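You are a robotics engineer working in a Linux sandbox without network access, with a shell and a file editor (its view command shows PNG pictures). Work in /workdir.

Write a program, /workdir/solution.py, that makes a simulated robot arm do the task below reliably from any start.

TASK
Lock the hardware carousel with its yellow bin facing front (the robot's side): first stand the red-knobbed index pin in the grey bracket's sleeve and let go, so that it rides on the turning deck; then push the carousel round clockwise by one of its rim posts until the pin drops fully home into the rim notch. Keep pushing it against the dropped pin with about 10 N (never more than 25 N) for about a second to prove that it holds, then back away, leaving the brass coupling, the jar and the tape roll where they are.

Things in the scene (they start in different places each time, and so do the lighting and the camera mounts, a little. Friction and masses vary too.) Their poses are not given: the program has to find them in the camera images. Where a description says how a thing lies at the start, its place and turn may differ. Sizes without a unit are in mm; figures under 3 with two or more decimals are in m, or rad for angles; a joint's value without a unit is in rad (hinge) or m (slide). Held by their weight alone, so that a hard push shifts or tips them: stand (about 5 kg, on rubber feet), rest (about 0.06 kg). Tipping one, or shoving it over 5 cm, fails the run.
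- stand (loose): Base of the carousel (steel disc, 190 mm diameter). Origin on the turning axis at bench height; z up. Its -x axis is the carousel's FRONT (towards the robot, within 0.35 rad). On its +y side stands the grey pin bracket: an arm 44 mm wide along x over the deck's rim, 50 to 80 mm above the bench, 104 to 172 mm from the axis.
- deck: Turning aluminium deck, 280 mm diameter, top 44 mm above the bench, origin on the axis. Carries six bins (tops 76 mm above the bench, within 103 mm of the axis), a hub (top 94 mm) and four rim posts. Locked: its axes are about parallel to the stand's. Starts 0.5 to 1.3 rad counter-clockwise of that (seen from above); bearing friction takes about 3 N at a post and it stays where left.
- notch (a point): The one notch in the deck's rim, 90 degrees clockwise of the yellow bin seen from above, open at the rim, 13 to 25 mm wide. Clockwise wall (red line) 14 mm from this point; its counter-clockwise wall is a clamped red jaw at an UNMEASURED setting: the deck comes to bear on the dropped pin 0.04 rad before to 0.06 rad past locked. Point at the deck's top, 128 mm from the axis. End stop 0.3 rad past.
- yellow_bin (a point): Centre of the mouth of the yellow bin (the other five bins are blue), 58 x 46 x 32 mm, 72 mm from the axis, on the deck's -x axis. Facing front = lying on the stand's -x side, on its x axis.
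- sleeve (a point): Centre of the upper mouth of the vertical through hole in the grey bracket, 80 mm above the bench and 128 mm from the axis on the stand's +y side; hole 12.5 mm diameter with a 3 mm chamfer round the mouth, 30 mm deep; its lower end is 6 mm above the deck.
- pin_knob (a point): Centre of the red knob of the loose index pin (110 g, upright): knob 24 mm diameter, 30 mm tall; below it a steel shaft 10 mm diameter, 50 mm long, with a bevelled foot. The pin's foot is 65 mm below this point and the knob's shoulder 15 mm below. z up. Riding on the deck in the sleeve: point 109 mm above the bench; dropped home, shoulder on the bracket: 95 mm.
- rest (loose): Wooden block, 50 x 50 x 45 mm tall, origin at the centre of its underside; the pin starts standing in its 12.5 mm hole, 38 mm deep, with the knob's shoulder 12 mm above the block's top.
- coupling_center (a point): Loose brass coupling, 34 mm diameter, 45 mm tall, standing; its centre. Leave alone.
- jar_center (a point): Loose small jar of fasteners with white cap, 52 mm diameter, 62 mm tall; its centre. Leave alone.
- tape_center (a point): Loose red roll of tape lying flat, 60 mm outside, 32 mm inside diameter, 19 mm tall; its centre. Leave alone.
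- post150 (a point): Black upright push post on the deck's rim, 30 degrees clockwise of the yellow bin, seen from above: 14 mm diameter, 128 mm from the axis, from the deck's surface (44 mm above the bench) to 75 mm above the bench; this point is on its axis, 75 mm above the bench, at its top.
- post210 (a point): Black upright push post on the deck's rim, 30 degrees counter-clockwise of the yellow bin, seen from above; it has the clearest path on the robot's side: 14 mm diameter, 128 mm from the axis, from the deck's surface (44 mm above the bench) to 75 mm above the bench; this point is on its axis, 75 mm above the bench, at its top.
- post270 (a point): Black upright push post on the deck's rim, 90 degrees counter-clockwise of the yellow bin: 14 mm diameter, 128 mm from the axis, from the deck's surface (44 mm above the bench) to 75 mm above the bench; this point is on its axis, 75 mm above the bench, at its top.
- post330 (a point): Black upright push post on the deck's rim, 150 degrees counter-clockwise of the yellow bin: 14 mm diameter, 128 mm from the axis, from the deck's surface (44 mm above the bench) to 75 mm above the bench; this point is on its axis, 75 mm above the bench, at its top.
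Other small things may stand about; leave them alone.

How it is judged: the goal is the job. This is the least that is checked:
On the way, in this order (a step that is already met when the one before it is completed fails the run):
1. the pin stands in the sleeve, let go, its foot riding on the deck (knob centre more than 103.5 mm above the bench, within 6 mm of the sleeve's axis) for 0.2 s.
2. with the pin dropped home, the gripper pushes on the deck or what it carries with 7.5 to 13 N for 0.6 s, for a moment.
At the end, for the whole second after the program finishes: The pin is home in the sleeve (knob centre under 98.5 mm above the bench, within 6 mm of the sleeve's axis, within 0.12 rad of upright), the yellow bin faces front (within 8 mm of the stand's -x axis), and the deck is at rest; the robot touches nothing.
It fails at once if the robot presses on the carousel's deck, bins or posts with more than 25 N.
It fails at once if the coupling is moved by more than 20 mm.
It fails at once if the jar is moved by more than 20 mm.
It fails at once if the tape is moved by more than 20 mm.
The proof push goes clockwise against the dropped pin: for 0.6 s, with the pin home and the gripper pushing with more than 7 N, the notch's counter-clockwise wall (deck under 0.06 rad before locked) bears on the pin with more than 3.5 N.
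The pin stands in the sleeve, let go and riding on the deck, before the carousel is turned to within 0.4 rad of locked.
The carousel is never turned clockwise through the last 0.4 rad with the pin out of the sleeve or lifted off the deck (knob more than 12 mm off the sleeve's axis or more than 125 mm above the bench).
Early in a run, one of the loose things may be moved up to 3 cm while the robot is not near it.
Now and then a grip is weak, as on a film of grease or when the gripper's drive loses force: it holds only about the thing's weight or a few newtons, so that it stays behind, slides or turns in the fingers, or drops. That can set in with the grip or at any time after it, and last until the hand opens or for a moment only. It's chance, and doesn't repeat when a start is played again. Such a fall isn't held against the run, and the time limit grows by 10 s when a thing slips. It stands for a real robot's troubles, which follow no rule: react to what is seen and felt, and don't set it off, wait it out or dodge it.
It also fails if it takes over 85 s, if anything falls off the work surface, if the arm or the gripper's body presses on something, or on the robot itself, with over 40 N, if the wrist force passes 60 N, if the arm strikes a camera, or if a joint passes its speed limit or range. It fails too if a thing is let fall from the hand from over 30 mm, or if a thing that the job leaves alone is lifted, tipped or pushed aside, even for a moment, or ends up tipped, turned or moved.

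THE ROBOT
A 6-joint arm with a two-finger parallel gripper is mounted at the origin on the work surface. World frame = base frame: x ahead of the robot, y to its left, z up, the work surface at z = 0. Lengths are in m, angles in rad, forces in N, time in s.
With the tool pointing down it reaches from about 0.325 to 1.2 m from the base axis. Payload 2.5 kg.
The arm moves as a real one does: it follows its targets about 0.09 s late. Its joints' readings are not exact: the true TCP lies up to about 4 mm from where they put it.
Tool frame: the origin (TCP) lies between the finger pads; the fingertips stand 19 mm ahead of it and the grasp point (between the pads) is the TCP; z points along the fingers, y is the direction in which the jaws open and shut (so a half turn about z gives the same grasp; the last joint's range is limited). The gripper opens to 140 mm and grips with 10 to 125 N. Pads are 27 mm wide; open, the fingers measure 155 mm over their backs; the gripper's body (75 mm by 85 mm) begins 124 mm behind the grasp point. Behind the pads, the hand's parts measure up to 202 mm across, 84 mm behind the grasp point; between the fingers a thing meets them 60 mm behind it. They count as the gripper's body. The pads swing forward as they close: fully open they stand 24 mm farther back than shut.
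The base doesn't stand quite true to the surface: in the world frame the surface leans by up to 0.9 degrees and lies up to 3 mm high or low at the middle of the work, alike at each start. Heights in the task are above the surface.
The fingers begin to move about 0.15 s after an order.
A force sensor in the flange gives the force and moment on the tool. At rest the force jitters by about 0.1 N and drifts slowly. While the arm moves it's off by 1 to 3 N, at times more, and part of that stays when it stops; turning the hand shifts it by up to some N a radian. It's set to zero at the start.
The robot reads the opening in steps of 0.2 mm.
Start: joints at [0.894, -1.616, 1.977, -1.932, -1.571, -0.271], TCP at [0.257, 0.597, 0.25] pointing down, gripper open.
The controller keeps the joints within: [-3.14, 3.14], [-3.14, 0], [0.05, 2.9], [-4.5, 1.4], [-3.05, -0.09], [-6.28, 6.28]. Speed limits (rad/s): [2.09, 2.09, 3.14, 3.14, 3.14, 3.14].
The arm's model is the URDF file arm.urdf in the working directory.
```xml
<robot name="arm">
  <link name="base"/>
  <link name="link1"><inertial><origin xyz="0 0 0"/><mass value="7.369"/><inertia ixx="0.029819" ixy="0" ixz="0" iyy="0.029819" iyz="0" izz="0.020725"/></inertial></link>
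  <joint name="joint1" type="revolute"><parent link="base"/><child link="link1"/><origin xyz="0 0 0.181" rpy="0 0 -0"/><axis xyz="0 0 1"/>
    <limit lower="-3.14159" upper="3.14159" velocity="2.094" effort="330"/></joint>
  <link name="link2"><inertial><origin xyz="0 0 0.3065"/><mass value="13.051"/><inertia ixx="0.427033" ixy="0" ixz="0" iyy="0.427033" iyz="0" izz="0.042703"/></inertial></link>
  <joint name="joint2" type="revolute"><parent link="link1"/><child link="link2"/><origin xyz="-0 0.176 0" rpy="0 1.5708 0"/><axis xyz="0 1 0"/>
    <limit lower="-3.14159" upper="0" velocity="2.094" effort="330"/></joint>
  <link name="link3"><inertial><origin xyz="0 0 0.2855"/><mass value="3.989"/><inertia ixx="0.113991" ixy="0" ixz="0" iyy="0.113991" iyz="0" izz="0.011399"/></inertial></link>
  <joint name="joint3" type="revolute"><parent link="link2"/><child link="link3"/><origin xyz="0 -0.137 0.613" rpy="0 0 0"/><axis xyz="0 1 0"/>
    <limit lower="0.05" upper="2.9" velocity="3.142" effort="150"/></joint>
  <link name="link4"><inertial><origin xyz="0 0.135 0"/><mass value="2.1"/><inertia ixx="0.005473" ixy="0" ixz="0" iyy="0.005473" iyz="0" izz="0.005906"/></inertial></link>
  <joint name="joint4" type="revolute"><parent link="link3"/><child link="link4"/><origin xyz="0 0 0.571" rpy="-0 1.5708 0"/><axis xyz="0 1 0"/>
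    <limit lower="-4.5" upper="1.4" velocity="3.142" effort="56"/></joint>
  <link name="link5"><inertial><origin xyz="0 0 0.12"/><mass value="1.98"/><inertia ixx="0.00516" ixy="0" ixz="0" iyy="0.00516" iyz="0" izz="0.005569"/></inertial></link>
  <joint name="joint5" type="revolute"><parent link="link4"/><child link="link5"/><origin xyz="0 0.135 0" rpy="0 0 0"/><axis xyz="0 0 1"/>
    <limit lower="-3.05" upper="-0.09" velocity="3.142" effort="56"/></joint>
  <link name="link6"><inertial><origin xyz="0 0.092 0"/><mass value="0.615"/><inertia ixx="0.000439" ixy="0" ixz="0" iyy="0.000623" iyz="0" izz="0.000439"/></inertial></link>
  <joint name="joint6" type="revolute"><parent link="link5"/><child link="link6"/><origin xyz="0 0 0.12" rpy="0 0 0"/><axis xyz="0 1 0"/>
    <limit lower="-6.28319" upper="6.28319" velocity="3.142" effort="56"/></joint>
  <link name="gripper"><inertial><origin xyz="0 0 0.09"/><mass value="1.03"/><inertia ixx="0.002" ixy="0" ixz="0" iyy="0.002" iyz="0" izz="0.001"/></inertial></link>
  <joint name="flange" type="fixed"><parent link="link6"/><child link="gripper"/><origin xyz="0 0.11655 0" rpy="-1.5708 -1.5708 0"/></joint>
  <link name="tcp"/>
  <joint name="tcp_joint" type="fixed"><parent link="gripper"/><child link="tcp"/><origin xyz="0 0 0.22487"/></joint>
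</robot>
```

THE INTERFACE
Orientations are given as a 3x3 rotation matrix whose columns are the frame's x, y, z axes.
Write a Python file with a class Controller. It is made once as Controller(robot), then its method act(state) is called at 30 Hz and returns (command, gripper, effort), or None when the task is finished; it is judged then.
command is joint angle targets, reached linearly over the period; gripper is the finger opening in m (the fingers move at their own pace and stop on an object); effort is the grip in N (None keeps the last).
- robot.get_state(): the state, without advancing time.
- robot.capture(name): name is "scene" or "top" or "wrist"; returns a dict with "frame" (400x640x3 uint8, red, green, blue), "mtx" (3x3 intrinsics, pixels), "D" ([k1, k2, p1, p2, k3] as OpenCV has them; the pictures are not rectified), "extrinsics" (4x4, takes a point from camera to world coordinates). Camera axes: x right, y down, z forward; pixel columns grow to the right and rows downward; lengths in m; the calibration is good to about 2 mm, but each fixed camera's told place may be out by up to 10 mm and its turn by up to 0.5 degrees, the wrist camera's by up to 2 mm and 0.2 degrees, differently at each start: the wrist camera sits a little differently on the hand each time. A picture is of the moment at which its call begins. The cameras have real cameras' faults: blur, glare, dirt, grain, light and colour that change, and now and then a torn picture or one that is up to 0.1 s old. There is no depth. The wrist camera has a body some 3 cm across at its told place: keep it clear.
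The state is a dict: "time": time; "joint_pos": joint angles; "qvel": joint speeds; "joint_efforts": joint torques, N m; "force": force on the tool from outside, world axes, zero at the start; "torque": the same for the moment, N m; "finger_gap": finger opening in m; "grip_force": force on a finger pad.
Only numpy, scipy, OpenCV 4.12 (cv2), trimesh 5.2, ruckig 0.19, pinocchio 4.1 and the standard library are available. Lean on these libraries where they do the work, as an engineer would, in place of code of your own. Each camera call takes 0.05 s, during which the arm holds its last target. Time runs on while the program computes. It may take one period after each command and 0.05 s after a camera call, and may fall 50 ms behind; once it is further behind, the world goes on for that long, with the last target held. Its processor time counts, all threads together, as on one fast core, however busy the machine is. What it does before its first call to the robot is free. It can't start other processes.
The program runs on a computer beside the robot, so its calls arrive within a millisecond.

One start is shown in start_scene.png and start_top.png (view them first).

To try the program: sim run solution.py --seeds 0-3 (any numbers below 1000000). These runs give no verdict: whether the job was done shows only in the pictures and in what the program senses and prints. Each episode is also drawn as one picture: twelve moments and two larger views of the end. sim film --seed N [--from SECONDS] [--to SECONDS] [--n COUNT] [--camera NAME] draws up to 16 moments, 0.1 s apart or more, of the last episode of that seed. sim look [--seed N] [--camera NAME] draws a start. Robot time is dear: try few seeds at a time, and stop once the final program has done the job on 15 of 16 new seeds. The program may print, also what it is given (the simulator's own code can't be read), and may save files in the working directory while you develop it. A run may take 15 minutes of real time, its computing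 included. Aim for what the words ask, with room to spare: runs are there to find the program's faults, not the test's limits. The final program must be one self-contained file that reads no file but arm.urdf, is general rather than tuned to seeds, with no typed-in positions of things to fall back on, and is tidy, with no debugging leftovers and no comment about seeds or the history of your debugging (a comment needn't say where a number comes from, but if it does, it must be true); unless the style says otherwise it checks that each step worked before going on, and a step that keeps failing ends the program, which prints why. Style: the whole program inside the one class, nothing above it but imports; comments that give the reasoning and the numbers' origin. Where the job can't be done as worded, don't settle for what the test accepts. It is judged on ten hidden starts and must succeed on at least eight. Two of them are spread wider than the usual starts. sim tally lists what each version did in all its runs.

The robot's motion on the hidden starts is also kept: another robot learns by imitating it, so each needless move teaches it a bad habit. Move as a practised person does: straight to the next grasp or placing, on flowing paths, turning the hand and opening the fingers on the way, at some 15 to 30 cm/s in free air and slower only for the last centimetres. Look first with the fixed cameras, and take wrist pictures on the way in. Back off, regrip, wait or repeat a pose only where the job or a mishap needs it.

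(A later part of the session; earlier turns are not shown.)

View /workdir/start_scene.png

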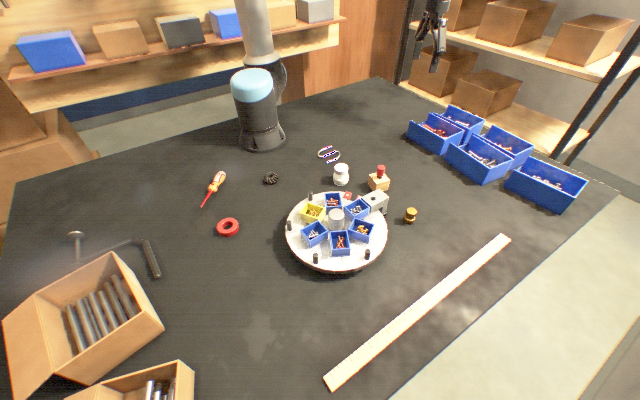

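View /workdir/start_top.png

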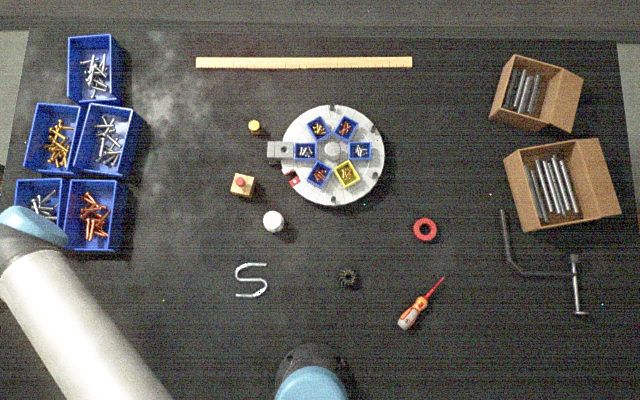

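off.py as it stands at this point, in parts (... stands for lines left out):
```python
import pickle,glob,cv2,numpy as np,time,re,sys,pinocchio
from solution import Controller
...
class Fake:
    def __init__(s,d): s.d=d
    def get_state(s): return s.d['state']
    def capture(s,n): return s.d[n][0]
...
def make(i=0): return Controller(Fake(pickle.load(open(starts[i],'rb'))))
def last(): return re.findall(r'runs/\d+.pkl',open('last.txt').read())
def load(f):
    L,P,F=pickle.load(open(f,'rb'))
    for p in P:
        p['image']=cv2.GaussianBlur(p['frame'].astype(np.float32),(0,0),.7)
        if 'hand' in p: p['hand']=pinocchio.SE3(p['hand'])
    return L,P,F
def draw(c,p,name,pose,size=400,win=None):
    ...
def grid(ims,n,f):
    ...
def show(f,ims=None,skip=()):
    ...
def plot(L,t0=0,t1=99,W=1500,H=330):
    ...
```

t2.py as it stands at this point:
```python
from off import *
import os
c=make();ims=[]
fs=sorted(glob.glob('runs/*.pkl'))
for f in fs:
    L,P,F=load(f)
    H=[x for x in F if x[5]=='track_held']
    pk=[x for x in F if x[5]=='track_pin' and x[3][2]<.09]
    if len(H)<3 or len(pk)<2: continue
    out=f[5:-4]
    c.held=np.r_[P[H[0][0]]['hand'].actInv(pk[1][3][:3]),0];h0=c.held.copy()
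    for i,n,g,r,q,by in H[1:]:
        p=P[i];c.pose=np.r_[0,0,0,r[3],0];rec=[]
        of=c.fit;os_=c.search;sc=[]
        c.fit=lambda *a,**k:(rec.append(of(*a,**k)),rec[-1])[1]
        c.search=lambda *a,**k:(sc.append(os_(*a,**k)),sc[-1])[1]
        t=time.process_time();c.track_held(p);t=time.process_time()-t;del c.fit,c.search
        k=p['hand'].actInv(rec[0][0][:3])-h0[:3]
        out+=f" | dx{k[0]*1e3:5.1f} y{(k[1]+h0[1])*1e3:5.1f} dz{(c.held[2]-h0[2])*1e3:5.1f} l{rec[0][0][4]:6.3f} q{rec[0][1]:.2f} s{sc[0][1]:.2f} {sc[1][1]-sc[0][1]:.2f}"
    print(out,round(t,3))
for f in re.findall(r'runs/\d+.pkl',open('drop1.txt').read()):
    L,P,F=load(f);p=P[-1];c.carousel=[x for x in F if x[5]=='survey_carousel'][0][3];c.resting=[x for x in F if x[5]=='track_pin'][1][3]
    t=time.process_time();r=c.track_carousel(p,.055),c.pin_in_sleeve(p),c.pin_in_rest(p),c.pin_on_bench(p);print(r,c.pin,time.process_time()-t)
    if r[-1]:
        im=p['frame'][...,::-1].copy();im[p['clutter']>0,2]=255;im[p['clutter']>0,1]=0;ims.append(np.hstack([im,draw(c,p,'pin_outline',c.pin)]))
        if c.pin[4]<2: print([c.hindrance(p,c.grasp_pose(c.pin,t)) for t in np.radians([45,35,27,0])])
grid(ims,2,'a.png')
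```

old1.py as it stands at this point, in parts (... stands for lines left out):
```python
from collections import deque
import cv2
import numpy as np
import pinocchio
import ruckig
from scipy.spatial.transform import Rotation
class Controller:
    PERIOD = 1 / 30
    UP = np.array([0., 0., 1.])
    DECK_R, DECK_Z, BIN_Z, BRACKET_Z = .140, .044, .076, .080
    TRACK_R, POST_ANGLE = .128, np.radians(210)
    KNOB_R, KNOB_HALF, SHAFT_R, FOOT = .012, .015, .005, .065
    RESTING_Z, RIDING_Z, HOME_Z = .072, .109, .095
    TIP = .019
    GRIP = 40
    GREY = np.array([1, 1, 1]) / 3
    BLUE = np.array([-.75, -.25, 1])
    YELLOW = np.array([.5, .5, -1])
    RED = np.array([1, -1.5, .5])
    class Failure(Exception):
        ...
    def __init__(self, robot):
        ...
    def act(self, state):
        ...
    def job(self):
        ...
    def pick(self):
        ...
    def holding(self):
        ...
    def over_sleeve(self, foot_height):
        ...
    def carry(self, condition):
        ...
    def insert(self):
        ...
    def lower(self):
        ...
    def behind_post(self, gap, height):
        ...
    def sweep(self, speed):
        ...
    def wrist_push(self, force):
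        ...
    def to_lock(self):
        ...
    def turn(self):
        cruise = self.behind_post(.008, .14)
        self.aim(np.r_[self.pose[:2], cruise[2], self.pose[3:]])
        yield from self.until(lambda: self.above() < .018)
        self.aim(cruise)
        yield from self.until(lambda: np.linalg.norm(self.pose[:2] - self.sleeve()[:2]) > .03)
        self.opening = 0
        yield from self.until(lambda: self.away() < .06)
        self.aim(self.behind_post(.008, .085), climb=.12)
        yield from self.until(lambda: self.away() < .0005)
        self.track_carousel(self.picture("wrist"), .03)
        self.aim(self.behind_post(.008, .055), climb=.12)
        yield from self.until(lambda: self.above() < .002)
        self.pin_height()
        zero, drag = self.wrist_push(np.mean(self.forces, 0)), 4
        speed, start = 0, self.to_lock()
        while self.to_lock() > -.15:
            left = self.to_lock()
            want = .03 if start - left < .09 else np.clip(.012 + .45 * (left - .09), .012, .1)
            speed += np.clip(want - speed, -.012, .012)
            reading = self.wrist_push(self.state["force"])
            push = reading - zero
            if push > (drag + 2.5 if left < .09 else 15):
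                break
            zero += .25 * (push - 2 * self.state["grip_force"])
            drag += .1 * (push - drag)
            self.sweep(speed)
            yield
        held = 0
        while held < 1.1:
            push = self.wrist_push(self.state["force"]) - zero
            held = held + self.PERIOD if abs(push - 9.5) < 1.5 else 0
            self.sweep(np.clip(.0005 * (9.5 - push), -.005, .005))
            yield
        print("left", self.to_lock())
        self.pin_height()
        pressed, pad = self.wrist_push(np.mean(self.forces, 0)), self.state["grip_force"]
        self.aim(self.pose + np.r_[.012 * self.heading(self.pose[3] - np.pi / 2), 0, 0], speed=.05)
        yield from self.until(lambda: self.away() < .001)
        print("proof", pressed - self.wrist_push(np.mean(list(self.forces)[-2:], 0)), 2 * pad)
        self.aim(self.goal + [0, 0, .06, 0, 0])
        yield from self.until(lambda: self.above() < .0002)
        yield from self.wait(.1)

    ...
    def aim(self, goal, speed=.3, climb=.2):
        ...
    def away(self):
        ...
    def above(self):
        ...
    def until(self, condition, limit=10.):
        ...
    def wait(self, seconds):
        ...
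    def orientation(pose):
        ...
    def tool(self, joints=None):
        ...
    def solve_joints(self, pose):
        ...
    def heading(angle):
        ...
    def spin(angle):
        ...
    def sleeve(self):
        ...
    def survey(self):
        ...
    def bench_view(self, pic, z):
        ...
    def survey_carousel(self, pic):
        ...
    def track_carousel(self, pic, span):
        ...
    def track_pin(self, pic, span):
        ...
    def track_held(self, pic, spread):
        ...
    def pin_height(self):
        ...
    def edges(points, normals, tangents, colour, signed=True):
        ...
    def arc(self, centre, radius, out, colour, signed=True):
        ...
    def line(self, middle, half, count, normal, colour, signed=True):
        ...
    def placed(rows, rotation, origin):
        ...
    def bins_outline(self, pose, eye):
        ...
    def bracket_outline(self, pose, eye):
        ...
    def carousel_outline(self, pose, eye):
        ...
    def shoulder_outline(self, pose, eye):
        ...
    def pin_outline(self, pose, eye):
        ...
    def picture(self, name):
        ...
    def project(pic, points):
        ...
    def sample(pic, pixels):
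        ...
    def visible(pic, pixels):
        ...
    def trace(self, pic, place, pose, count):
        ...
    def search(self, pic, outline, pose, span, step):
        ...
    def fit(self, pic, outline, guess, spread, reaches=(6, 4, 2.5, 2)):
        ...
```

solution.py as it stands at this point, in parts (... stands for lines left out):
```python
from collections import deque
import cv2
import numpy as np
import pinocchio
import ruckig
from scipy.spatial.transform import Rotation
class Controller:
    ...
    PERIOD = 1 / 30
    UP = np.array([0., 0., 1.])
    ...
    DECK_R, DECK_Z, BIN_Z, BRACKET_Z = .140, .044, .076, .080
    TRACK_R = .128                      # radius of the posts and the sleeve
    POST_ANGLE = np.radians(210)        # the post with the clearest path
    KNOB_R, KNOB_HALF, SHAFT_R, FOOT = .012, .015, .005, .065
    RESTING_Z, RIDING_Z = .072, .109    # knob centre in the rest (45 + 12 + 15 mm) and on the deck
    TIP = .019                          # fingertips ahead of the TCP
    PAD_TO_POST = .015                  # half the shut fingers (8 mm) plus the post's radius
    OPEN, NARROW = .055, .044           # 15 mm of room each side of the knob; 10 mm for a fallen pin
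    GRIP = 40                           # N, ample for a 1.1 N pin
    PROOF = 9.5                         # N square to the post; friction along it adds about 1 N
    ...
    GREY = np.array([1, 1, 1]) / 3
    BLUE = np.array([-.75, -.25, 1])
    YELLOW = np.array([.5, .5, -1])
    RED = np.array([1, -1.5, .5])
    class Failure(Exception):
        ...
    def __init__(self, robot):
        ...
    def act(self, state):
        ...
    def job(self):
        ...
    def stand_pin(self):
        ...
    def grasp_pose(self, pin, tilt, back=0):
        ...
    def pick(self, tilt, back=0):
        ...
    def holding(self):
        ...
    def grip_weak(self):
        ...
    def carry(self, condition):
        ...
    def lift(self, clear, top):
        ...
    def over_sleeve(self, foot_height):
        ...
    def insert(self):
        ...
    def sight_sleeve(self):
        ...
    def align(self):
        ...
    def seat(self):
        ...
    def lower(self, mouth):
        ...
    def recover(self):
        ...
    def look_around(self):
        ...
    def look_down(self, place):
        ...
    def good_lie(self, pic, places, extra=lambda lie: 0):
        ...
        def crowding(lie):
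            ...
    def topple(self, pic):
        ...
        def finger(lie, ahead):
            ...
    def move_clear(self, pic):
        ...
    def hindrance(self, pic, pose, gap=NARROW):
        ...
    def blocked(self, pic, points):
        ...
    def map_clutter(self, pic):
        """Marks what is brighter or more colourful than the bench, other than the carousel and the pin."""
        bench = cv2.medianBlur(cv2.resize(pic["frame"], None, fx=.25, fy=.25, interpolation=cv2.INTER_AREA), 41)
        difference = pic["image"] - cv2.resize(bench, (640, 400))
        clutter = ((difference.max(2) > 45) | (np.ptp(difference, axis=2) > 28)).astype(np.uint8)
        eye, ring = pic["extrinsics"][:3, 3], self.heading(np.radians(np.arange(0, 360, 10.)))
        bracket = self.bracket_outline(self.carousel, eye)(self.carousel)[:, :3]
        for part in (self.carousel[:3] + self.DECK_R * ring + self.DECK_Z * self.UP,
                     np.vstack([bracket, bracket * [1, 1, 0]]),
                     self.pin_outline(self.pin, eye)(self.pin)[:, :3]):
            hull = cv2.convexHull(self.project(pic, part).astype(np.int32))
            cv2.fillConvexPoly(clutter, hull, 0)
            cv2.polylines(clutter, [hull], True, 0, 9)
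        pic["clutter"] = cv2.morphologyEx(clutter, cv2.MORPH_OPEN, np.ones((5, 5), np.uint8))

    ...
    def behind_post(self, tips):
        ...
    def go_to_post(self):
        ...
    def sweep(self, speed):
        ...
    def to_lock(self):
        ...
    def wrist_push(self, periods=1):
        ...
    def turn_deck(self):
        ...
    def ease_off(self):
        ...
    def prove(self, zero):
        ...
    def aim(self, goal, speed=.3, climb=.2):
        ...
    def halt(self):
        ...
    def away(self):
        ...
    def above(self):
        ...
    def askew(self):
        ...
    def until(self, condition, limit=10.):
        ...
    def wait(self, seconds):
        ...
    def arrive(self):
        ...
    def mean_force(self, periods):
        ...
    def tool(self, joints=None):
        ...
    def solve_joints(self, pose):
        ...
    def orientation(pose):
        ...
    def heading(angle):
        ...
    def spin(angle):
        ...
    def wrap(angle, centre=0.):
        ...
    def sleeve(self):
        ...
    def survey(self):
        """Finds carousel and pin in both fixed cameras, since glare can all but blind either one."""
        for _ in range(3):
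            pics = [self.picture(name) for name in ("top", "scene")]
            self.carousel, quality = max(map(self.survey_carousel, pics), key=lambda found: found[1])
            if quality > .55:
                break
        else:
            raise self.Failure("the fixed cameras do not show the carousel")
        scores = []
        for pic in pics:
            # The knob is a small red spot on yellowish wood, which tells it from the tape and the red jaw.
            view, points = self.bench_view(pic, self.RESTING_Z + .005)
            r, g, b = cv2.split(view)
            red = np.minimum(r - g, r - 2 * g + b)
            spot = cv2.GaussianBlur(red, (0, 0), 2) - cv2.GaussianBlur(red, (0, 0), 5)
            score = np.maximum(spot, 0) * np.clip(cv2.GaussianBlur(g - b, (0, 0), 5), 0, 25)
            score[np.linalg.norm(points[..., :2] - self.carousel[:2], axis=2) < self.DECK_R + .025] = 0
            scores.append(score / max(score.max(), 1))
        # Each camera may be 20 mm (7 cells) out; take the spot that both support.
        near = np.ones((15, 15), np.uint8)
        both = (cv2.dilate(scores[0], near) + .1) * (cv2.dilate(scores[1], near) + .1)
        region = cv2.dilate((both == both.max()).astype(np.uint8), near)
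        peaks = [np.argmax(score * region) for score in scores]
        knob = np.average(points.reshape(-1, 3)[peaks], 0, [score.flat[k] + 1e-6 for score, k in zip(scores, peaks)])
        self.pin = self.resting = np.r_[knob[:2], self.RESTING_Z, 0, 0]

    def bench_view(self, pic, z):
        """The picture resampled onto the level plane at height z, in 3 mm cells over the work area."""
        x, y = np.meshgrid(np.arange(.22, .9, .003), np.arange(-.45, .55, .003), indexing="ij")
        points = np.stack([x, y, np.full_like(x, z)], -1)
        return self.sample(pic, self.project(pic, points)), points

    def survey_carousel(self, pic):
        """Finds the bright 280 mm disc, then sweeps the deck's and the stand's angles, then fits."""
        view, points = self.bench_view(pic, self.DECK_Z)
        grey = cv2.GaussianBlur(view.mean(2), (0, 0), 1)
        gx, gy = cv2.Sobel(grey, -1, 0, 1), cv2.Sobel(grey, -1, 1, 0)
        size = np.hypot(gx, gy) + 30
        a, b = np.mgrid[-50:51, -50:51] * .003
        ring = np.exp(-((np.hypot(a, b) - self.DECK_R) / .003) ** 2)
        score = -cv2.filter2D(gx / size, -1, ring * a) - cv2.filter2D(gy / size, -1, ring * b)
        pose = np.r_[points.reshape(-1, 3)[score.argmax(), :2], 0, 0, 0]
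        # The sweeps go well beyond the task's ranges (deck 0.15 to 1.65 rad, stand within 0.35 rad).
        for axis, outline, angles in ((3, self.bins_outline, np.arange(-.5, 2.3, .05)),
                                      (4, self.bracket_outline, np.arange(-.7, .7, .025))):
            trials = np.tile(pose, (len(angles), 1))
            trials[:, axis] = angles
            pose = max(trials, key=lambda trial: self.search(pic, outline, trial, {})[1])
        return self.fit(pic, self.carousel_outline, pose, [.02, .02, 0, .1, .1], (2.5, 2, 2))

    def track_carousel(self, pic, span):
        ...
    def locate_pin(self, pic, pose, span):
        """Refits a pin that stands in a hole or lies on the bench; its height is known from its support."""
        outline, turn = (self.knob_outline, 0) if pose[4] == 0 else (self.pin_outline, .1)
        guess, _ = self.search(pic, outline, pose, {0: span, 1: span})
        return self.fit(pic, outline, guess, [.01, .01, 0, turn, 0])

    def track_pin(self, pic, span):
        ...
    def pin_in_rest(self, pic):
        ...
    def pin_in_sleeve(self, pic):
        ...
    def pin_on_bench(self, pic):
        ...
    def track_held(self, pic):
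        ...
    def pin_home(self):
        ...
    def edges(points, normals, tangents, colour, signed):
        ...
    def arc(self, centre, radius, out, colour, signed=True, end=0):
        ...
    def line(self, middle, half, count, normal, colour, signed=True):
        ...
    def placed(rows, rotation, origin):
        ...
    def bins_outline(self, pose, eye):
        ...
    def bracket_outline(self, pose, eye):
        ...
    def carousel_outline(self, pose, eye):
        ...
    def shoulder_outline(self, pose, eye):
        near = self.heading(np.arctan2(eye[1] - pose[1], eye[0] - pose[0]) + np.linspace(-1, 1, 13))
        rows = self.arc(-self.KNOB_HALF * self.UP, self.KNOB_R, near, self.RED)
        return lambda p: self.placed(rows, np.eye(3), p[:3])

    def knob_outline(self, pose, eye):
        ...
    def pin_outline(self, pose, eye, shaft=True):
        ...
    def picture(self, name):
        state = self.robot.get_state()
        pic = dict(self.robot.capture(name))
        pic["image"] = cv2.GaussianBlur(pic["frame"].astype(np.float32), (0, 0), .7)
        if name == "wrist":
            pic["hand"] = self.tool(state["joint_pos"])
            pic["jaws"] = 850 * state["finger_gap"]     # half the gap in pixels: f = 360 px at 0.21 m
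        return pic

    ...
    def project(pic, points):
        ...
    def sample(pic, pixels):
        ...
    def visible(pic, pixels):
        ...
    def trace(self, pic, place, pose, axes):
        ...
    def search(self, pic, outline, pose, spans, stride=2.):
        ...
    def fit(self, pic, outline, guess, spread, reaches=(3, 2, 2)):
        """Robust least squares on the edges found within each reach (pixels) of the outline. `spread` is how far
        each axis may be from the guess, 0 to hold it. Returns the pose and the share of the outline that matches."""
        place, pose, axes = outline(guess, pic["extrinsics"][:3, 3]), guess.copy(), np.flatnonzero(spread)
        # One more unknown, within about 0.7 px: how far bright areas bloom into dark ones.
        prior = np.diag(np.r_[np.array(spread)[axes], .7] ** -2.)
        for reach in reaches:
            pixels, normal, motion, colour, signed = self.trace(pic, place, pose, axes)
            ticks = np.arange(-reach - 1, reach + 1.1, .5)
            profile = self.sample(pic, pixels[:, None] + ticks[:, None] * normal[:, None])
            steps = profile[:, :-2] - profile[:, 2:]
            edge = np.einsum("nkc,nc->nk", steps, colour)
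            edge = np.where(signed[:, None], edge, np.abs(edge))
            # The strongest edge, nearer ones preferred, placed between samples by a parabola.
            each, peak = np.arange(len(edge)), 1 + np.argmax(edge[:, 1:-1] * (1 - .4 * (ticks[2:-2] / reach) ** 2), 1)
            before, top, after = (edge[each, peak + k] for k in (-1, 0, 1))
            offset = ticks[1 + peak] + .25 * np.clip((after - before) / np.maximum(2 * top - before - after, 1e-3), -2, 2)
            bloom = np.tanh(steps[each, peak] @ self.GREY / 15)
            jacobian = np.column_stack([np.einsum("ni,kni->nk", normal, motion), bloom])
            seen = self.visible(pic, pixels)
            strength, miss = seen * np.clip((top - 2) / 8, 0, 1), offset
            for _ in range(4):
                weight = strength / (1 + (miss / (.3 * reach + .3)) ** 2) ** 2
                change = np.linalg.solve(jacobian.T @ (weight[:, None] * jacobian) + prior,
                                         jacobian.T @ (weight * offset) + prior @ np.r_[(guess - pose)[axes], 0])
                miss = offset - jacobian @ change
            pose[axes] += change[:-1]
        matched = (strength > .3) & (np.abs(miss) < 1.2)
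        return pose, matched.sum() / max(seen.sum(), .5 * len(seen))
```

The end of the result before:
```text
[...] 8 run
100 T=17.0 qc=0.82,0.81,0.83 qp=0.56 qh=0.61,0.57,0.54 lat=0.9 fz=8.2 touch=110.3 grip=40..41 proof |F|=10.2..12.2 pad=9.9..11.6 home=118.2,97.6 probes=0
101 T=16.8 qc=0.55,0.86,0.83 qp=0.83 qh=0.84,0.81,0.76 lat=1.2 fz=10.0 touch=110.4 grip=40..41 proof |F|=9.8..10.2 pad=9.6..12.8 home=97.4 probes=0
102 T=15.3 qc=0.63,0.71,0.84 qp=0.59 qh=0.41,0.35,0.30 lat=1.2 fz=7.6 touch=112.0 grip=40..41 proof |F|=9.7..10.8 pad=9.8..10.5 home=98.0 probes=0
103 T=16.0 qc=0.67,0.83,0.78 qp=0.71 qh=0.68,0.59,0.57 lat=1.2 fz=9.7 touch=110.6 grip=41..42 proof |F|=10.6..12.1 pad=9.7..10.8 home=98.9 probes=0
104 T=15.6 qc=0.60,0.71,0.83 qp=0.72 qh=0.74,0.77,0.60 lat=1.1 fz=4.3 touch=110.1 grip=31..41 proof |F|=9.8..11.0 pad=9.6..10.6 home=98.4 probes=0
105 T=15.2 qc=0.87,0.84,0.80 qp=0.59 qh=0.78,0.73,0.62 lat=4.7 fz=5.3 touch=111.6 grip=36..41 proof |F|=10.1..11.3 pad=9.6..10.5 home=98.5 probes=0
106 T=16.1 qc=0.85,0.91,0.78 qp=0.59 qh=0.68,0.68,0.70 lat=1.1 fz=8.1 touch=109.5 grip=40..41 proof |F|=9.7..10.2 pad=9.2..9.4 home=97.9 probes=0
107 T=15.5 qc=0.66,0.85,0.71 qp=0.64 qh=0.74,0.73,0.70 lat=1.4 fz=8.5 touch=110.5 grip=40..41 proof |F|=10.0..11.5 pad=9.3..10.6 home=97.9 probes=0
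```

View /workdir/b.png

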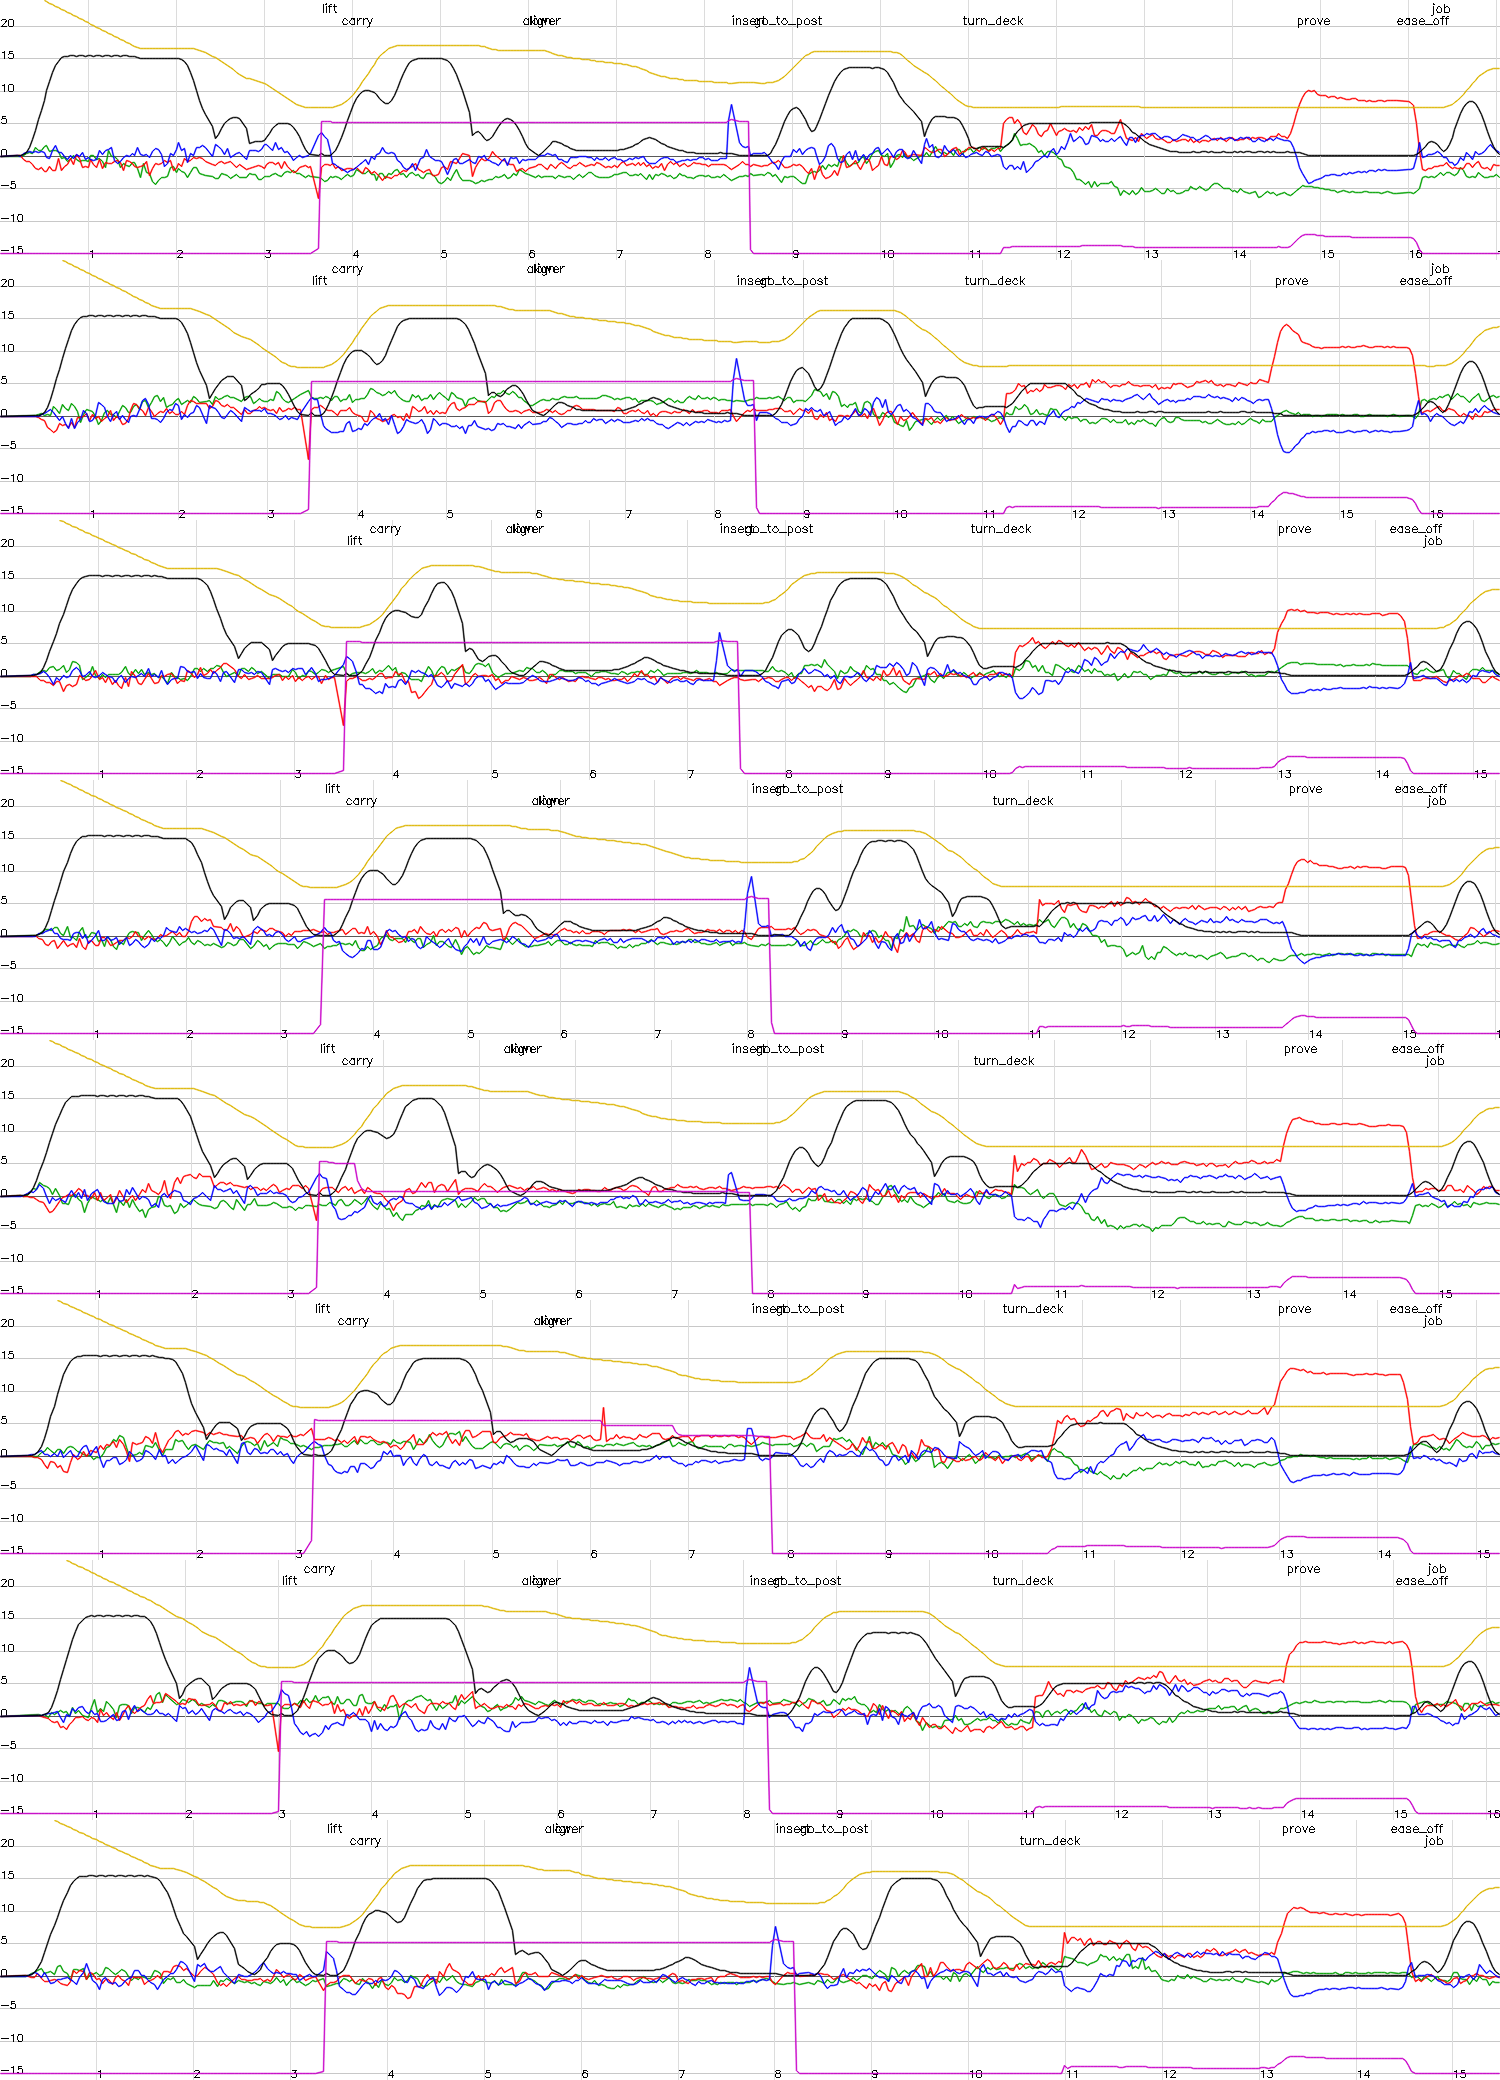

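```bash
cd /workdir; cp last.txt b3.txt; grep drawn last.txt | head -2; python - <<'E'
from off import *
ims=[]
for f in (last()[0],last()[2]): show(f,ims,('survey_carousel',))
grid(ims,7,'a.png')
L,P,F=load(last()[0]);cv2.imwrite('c.png',np.hstack([p['frame'][...,::-1] for p in P if p['by']=='pin_home']))
E
cp $(grep drawn last.txt | head -1 | sed 's/.*picture: //') b.png
```

View /workdir/a.png

View /workdir/b.png

```text
seed 100 drawn, picture: /workdir/pics/film_54_100.png
seed 101 drawn, picture: /workdir/pics/film_54_101.png
 2.33 wrist locate_pin       knob_out [0.5692 0.1785 0.072  0.     0.    ] q=0.69 
 2.72 wrist locate_pin       knob_out [0.5688 0.1785 0.072  0.     0.    ] q=0.74 
 3.53 wrist locate_pin       knob_out [0.5689 0.1785 0.072  0.     0.    ] q=0.56 
 5.25 wrist track_held       pin_outl [ 0.5982 -0.0572  0.1669  0.0828  0.0001] q=0.61 [-0.3648  0.359   3.1208]
 5.25 wrist track_carousel   carousel [ 0.5764 -0.1668  0.0025  0.9608 -0.3194] q=0.82 
 6.00 wrist track_held       pin_outl [ 0.6158 -0.0456  0.1595  0.081   0.0139] q=0.57 [-0.4141  0.3066  3.1209]
 6.00 wrist track_carousel   carousel [ 0.5765 -0.1666  0.0019  0.9601 -0.3164] q=0.81 
 8.32 wrist track_held       pin_outl [ 0.6162 -0.0451  0.1091  0.0836  0.0218] q=0.54 [-0.3455  0.4614  3.1207]
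 8.57 wrist locate_pin       knob_out [ 0.6165 -0.0454  0.1109  0.      0.    ] q=0.71 
10.38 wrist track_carousel   carousel [ 0.5773 -0.1678  0.001   0.969  -0.3164] q=0.83 
15.87 scene pin_home         bracket_ [ 0.5771 -0.1627  0.001   0.969  -0.3177] q=0.75 
15.87 scene pin_home         shoulder [ 0.617  -0.0411  0.1192  0.      0.    ] q=0.92 
15.87 scene pin_home         bracket_ [ 0.577  -0.1628  0.001   0.969  -0.3174] q=0.78 
15.87 scene pin_home         shoulder [ 0.617  -0.0412  0.0985  0.      0.    ] q=1.00 
 2.31 wrist locate_pin       knob_out [0.4941 0.1649 0.072  0.     0.    ] q=0.74 
 2.66 wrist locate_pin       knob_out [0.4941 0.1651 0.072  0.     0.    ] q=0.77 
 3.41 wrist locate_pin       knob_out [0.4936 0.1655 0.072  0.     0.    ] q=0.66 
 4.62 wrist track_held       pin_outl [0.5737 0.0981 0.167  0.2558 0.0068] q=0.41 [-0.3994  0.3269  3.1029]
 4.62 wrist track_carousel   carousel [ 0.565  -0.0473 -0.0001  0.9273 -0.1384] q=0.63 
 5.21 wrist track_held       pin_outl [0.5829 0.0797 0.1567 0.2613 0.0035] q=0.35 [-0.3867  0.3479  3.1028]
 5.21 wrist track_carousel   carousel [ 0.5637 -0.047  -0.0005  0.9139 -0.1418] q=0.71 
 7.33 wrist track_held       pin_outl [ 0.5824  0.0795  0.1082  0.2583 -0.0132] q=0.30 [-0.0568  0.672   3.103 ]
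 7.58 wrist locate_pin       knob_out [0.5823 0.0792 0.1085 0.     0.    ] q=0.59 
 9.32 wrist track_carousel   carousel [ 0.5626 -0.0458 -0.0011  0.9175 -0.1418] q=0.84 
14.14 scene pin_home         bracket_ [ 0.5523 -0.0461 -0.0011  0.9175 -0.1424] q=0.92 
14.14 scene pin_home         shoulder [0.5704 0.0806 0.0969 0.     0.    ] q=1.00
```

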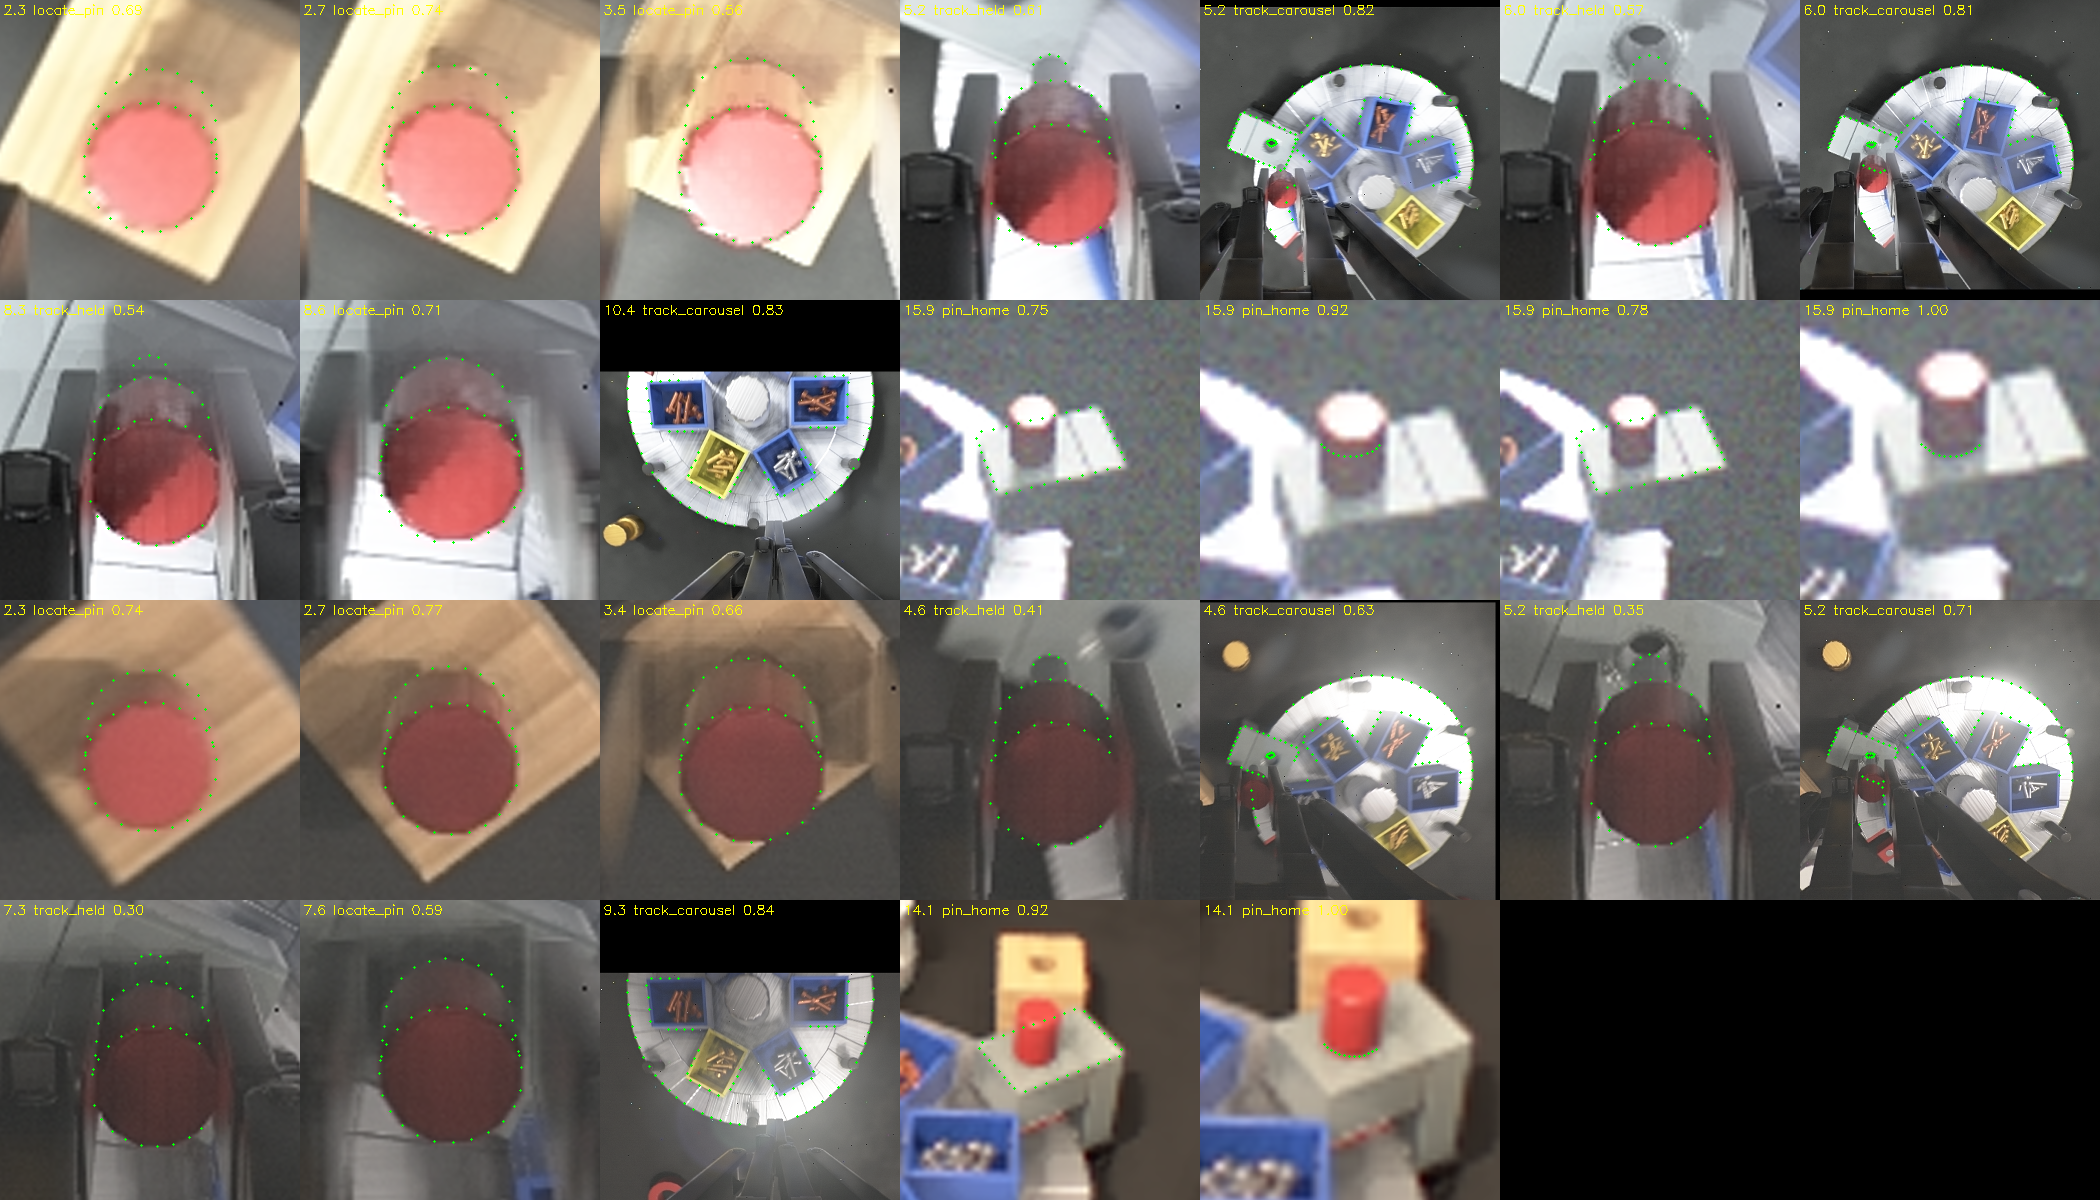

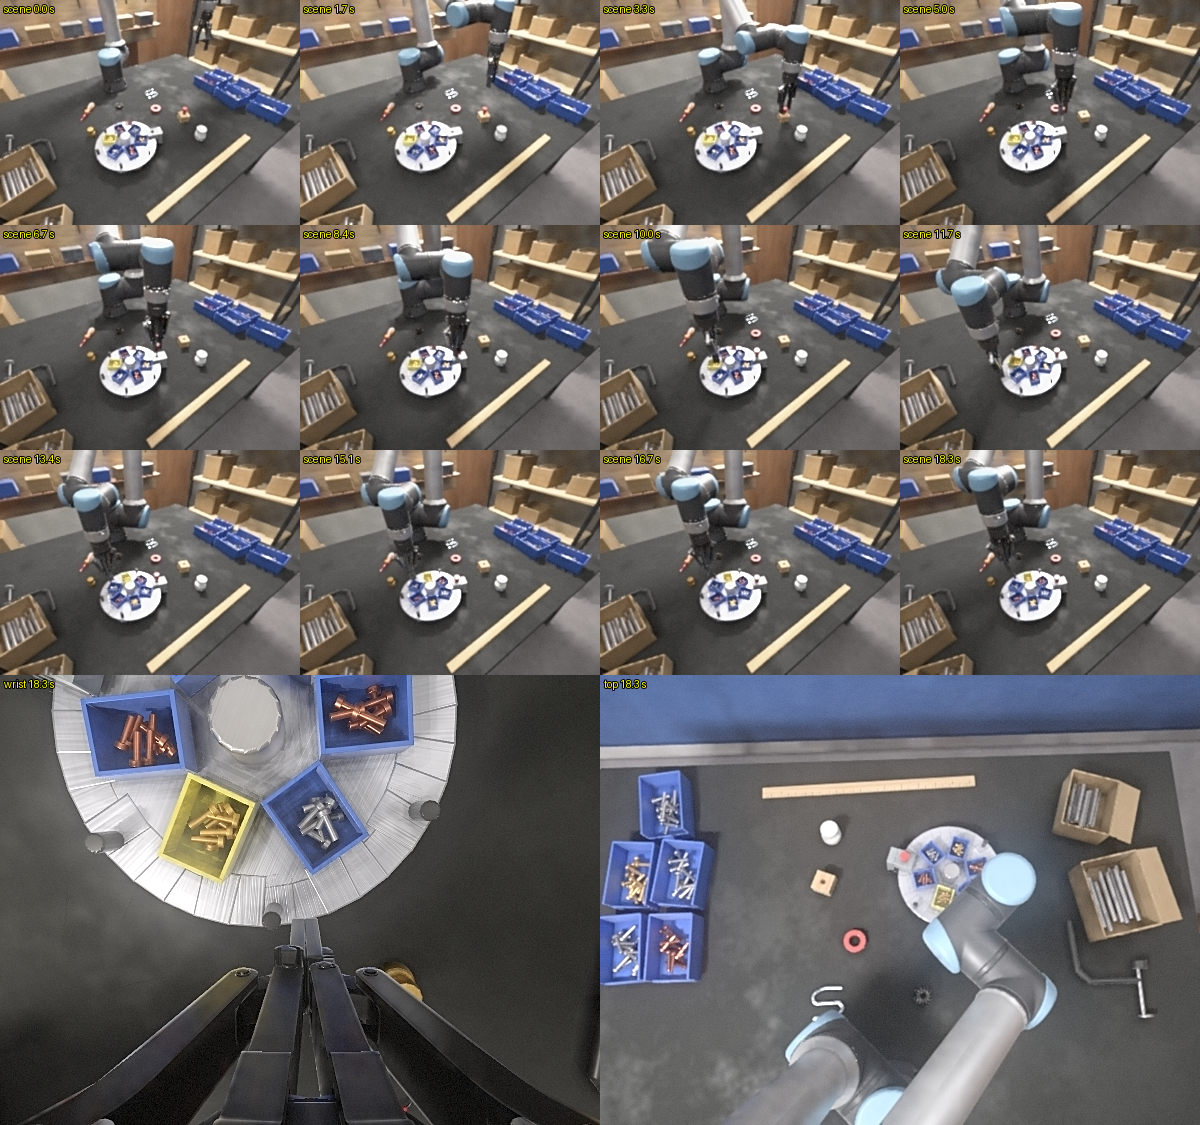

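```bash
cd /workdir; python - <<'E'
s=open('solution.py').read()
def R(a,b):
    global s
    assert s.count(a)==1,(a,s.count(a)); s=s.replace(a,b)
R('''            strength, miss = seen * np.clip((top - 2) / 8, 0, 1), offset
''','''            strength, miss = seen * np.clip((top / pic["grain"] - 1) / 3, 0, 1), offset
''')
R('''        if name == "wrist":
''','''        # The step between neighbouring pixels that grain alone gives; an edge must stand out from it.
        pic["grain"] = max(1., 1.5 * np.median(np.abs(np.diff(pic["image"][:, ::16], axis=0))))
        if name == "wrist":
''')
R("self.KNOB_R, near, self.RED)\n        return","self.KNOB_R, near, self.RED - self.SH * self.GREY)\n        return")
open('solution.py','w').write(s)
s=open('off.py').read()
R("        if 'hand' in p: p['hand']=pinocchio","        p['grain']=max(1., 1.5 * np.median(np.abs(np.diff(p['image'][:, ::16], axis=0))))\n        if 'hand' in p: p['hand']=pinocchio")
open('off.py','w').write(s)
E
cat > t4.py <<'E'
from off import *
import collections
c=make();Q=collections.defaultdict(list);G=[];rng=np.random.default_rng(0)
for f in sorted(glob.glob('runs/*.pkl')):
    L,P,F=load(f);G+=[p['grain'] for p in P]
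    for i,n,g,r,q,by in F:
        p=P[i]
        if by=='track_carousel' and q>.4:
            c.carousel=r;Q['car'].append((q,c.fit(p,c.carousel_outline,g,[.02,.02,.004,.03,.03],(6,4,2.5,2))[1]))
            Q['car_wrong'].append((0,c.fit(p,c.carousel_outline,g+[.02,.025,0,0,0],[.02,.02,.004,.03,.03],(6,4,2.5,2))[1]))
        if by=='locate_pin' and q>.4 and r[4]==0:
            Q['pin'].append((q,c.locate_pin(p,r,.01)[1]));Q['pin_wrong'].append((0,c.locate_pin(p,r+[.04,0,0,0,0],.015)[1]))
        if by=='track_held' and len(r)==5 and n=='pin_outline': Q['held'].append((q,c.fit(p,c.pin_outline,r,[.002,.002,0,0,.05])[1]))
        if by in('pin_height','pin_home') and n=='bracket_outline':
            o=[]
            for c.SH in (0,.25,.5):
                rec=[];of=c.fit;c.fit=lambda *a,**k:(rec.append(of(*a,**k)),rec[-1])[1];c.picture=lambda n:p
                c.pin_home();del c.fit,c.picture;o.append('%.1f/%.1f'%((rec[1][0][2]-rec[0][0][2])*1e3,rec[1][1]))
            print(by,'%.1f'%p['t'],*o)
print('grain',np.percentile(G,[0,25,50,75,100]))
for k,v in Q.items(): print(k,len(v),np.percentile(v,[0,5,50,95,100],axis=0).T.round(2).tolist())
E
OMP_NUM_THREADS=1 python t4.py
```

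```text
pin_height 9.5 110.7/0.8 110.6/0.8 110.7/0.8
pin_height 14.5 114.8/1.0 114.9/1.0 115.0/1.0
pin_height 12.7 111.0/1.0 111.0/1.0 111.0/1.0
pin_height 19.7 96.8/1.0 96.5/1.0 96.4/1.0
pin_height 10.9 108.7/0.7 108.1/0.8 108.1/0.9
pin_height 14.8 98.3/1.0 98.4/1.0 98.4/1.0
pin_height 10.5 111.0/1.0 110.9/1.0 111.0/1.0
pin_height 15.3 98.6/1.0 98.4/1.0 98.0/1.0
pin_height 10.6 112.7/1.0 112.7/1.0 112.8/1.0
pin_height 14.6 99.2/1.0 99.0/1.0 98.8/1.0
pin_height 10.5 112.0/1.0 112.1/1.0 112.2/1.0
pin_height 14.9 97.8/1.0 97.1/1.0 97.1/1.0
pin_height 10.5 110.3/1.0 110.7/1.0 110.0/0.9
pin_height 15.7 97.3/1.0 97.0/1.0 96.6/1.0
pin_height 10.6 112.2/1.0 112.5/1.0 112.7/1.0
pin_height 15.5 98.0/1.0 97.6/1.0 97.5/1.0
pin_height 10.7 109.9/1.0 110.3/1.0 110.4/1.0
pin_height 14.8 97.3/1.0 96.1/1.0 96.0/1.0
pin_height 11.1 112.8/1.0 112.8/1.0 112.8/1.0
pin_height 15.7 98.0/0.9 97.9/0.9 97.9/0.9
pin_height 10.5 112.9/1.0 112.8/1.0 112.7/1.0
pin_height 14.4 99.3/1.0 99.1/1.0 98.7/1.0
pin_height 10.4 111.0/1.0 111.0/1.0 110.9/1.0
pin_height 14.9 98.2/1.0 97.7/1.0 97.6/1.0
pin_home 22.7 97.6/1.0 97.4/1.0 97.4/1.0
pin_home 23.5 98.6/1.0 98.0/1.0 97.8/1.0
pin_home 30.9 97.7/1.0 97.6/1.0 97.3/1.0
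pin_home 35.0 98.7/1.0 98.7/1.0 98.4/1.0
pin_home 14.1 98.0/1.0 97.8/1.0 97.7/1.0
pin_home 14.9 98.9/1.0 98.9/1.0 98.8/1.0
pin_home 15.9 118.2/0.8 96.3/1.0 96.5/1.0
pin_home 15.9 97.6/0.8 97.1/1.0 97.0/1.0
pin_home 15.7 97.9/1.0 97.4/1.0 97.6/1.0
pin_home 14.5 98.6/1.0 98.0/1.0 97.8/1.0
pin_home 14.1 98.5/1.0 98.2/1.0 98.2/1.0
pin_home 15.0 97.9/1.0 97.8/1.0 97.7/1.0
pin_home 14.4 97.9/1.0 97.7/1.0 97.5/1.0
grain [1.     1.     1.1191 1.759  7.9659]
held 93 [[0.29, 0.36, 0.62, 0.84, 0.91], [0.25, 0.49, 0.73, 0.87, 0.91]]
car 93 [[0.54, 0.61, 0.81, 0.91, 0.96], [0.58, 0.63, 0.83, 0.94, 0.97]]
car_wrong 93 [[0.0, 0.0, 0.0, 0.0, 0.0], [0.05, 0.07, 0.15, 0.19, 0.22]]
pin 60 [[0.56, 0.59, 0.76, 0.92, 0.95], [0.44, 0.61, 0.85, 0.95, 0.95]]
pin_wrong 60 [[0.0, 0.0, 0.0, 0.0, 0.0], [0.0, 0.0, 0.11, 0.33, 0.44]]
```

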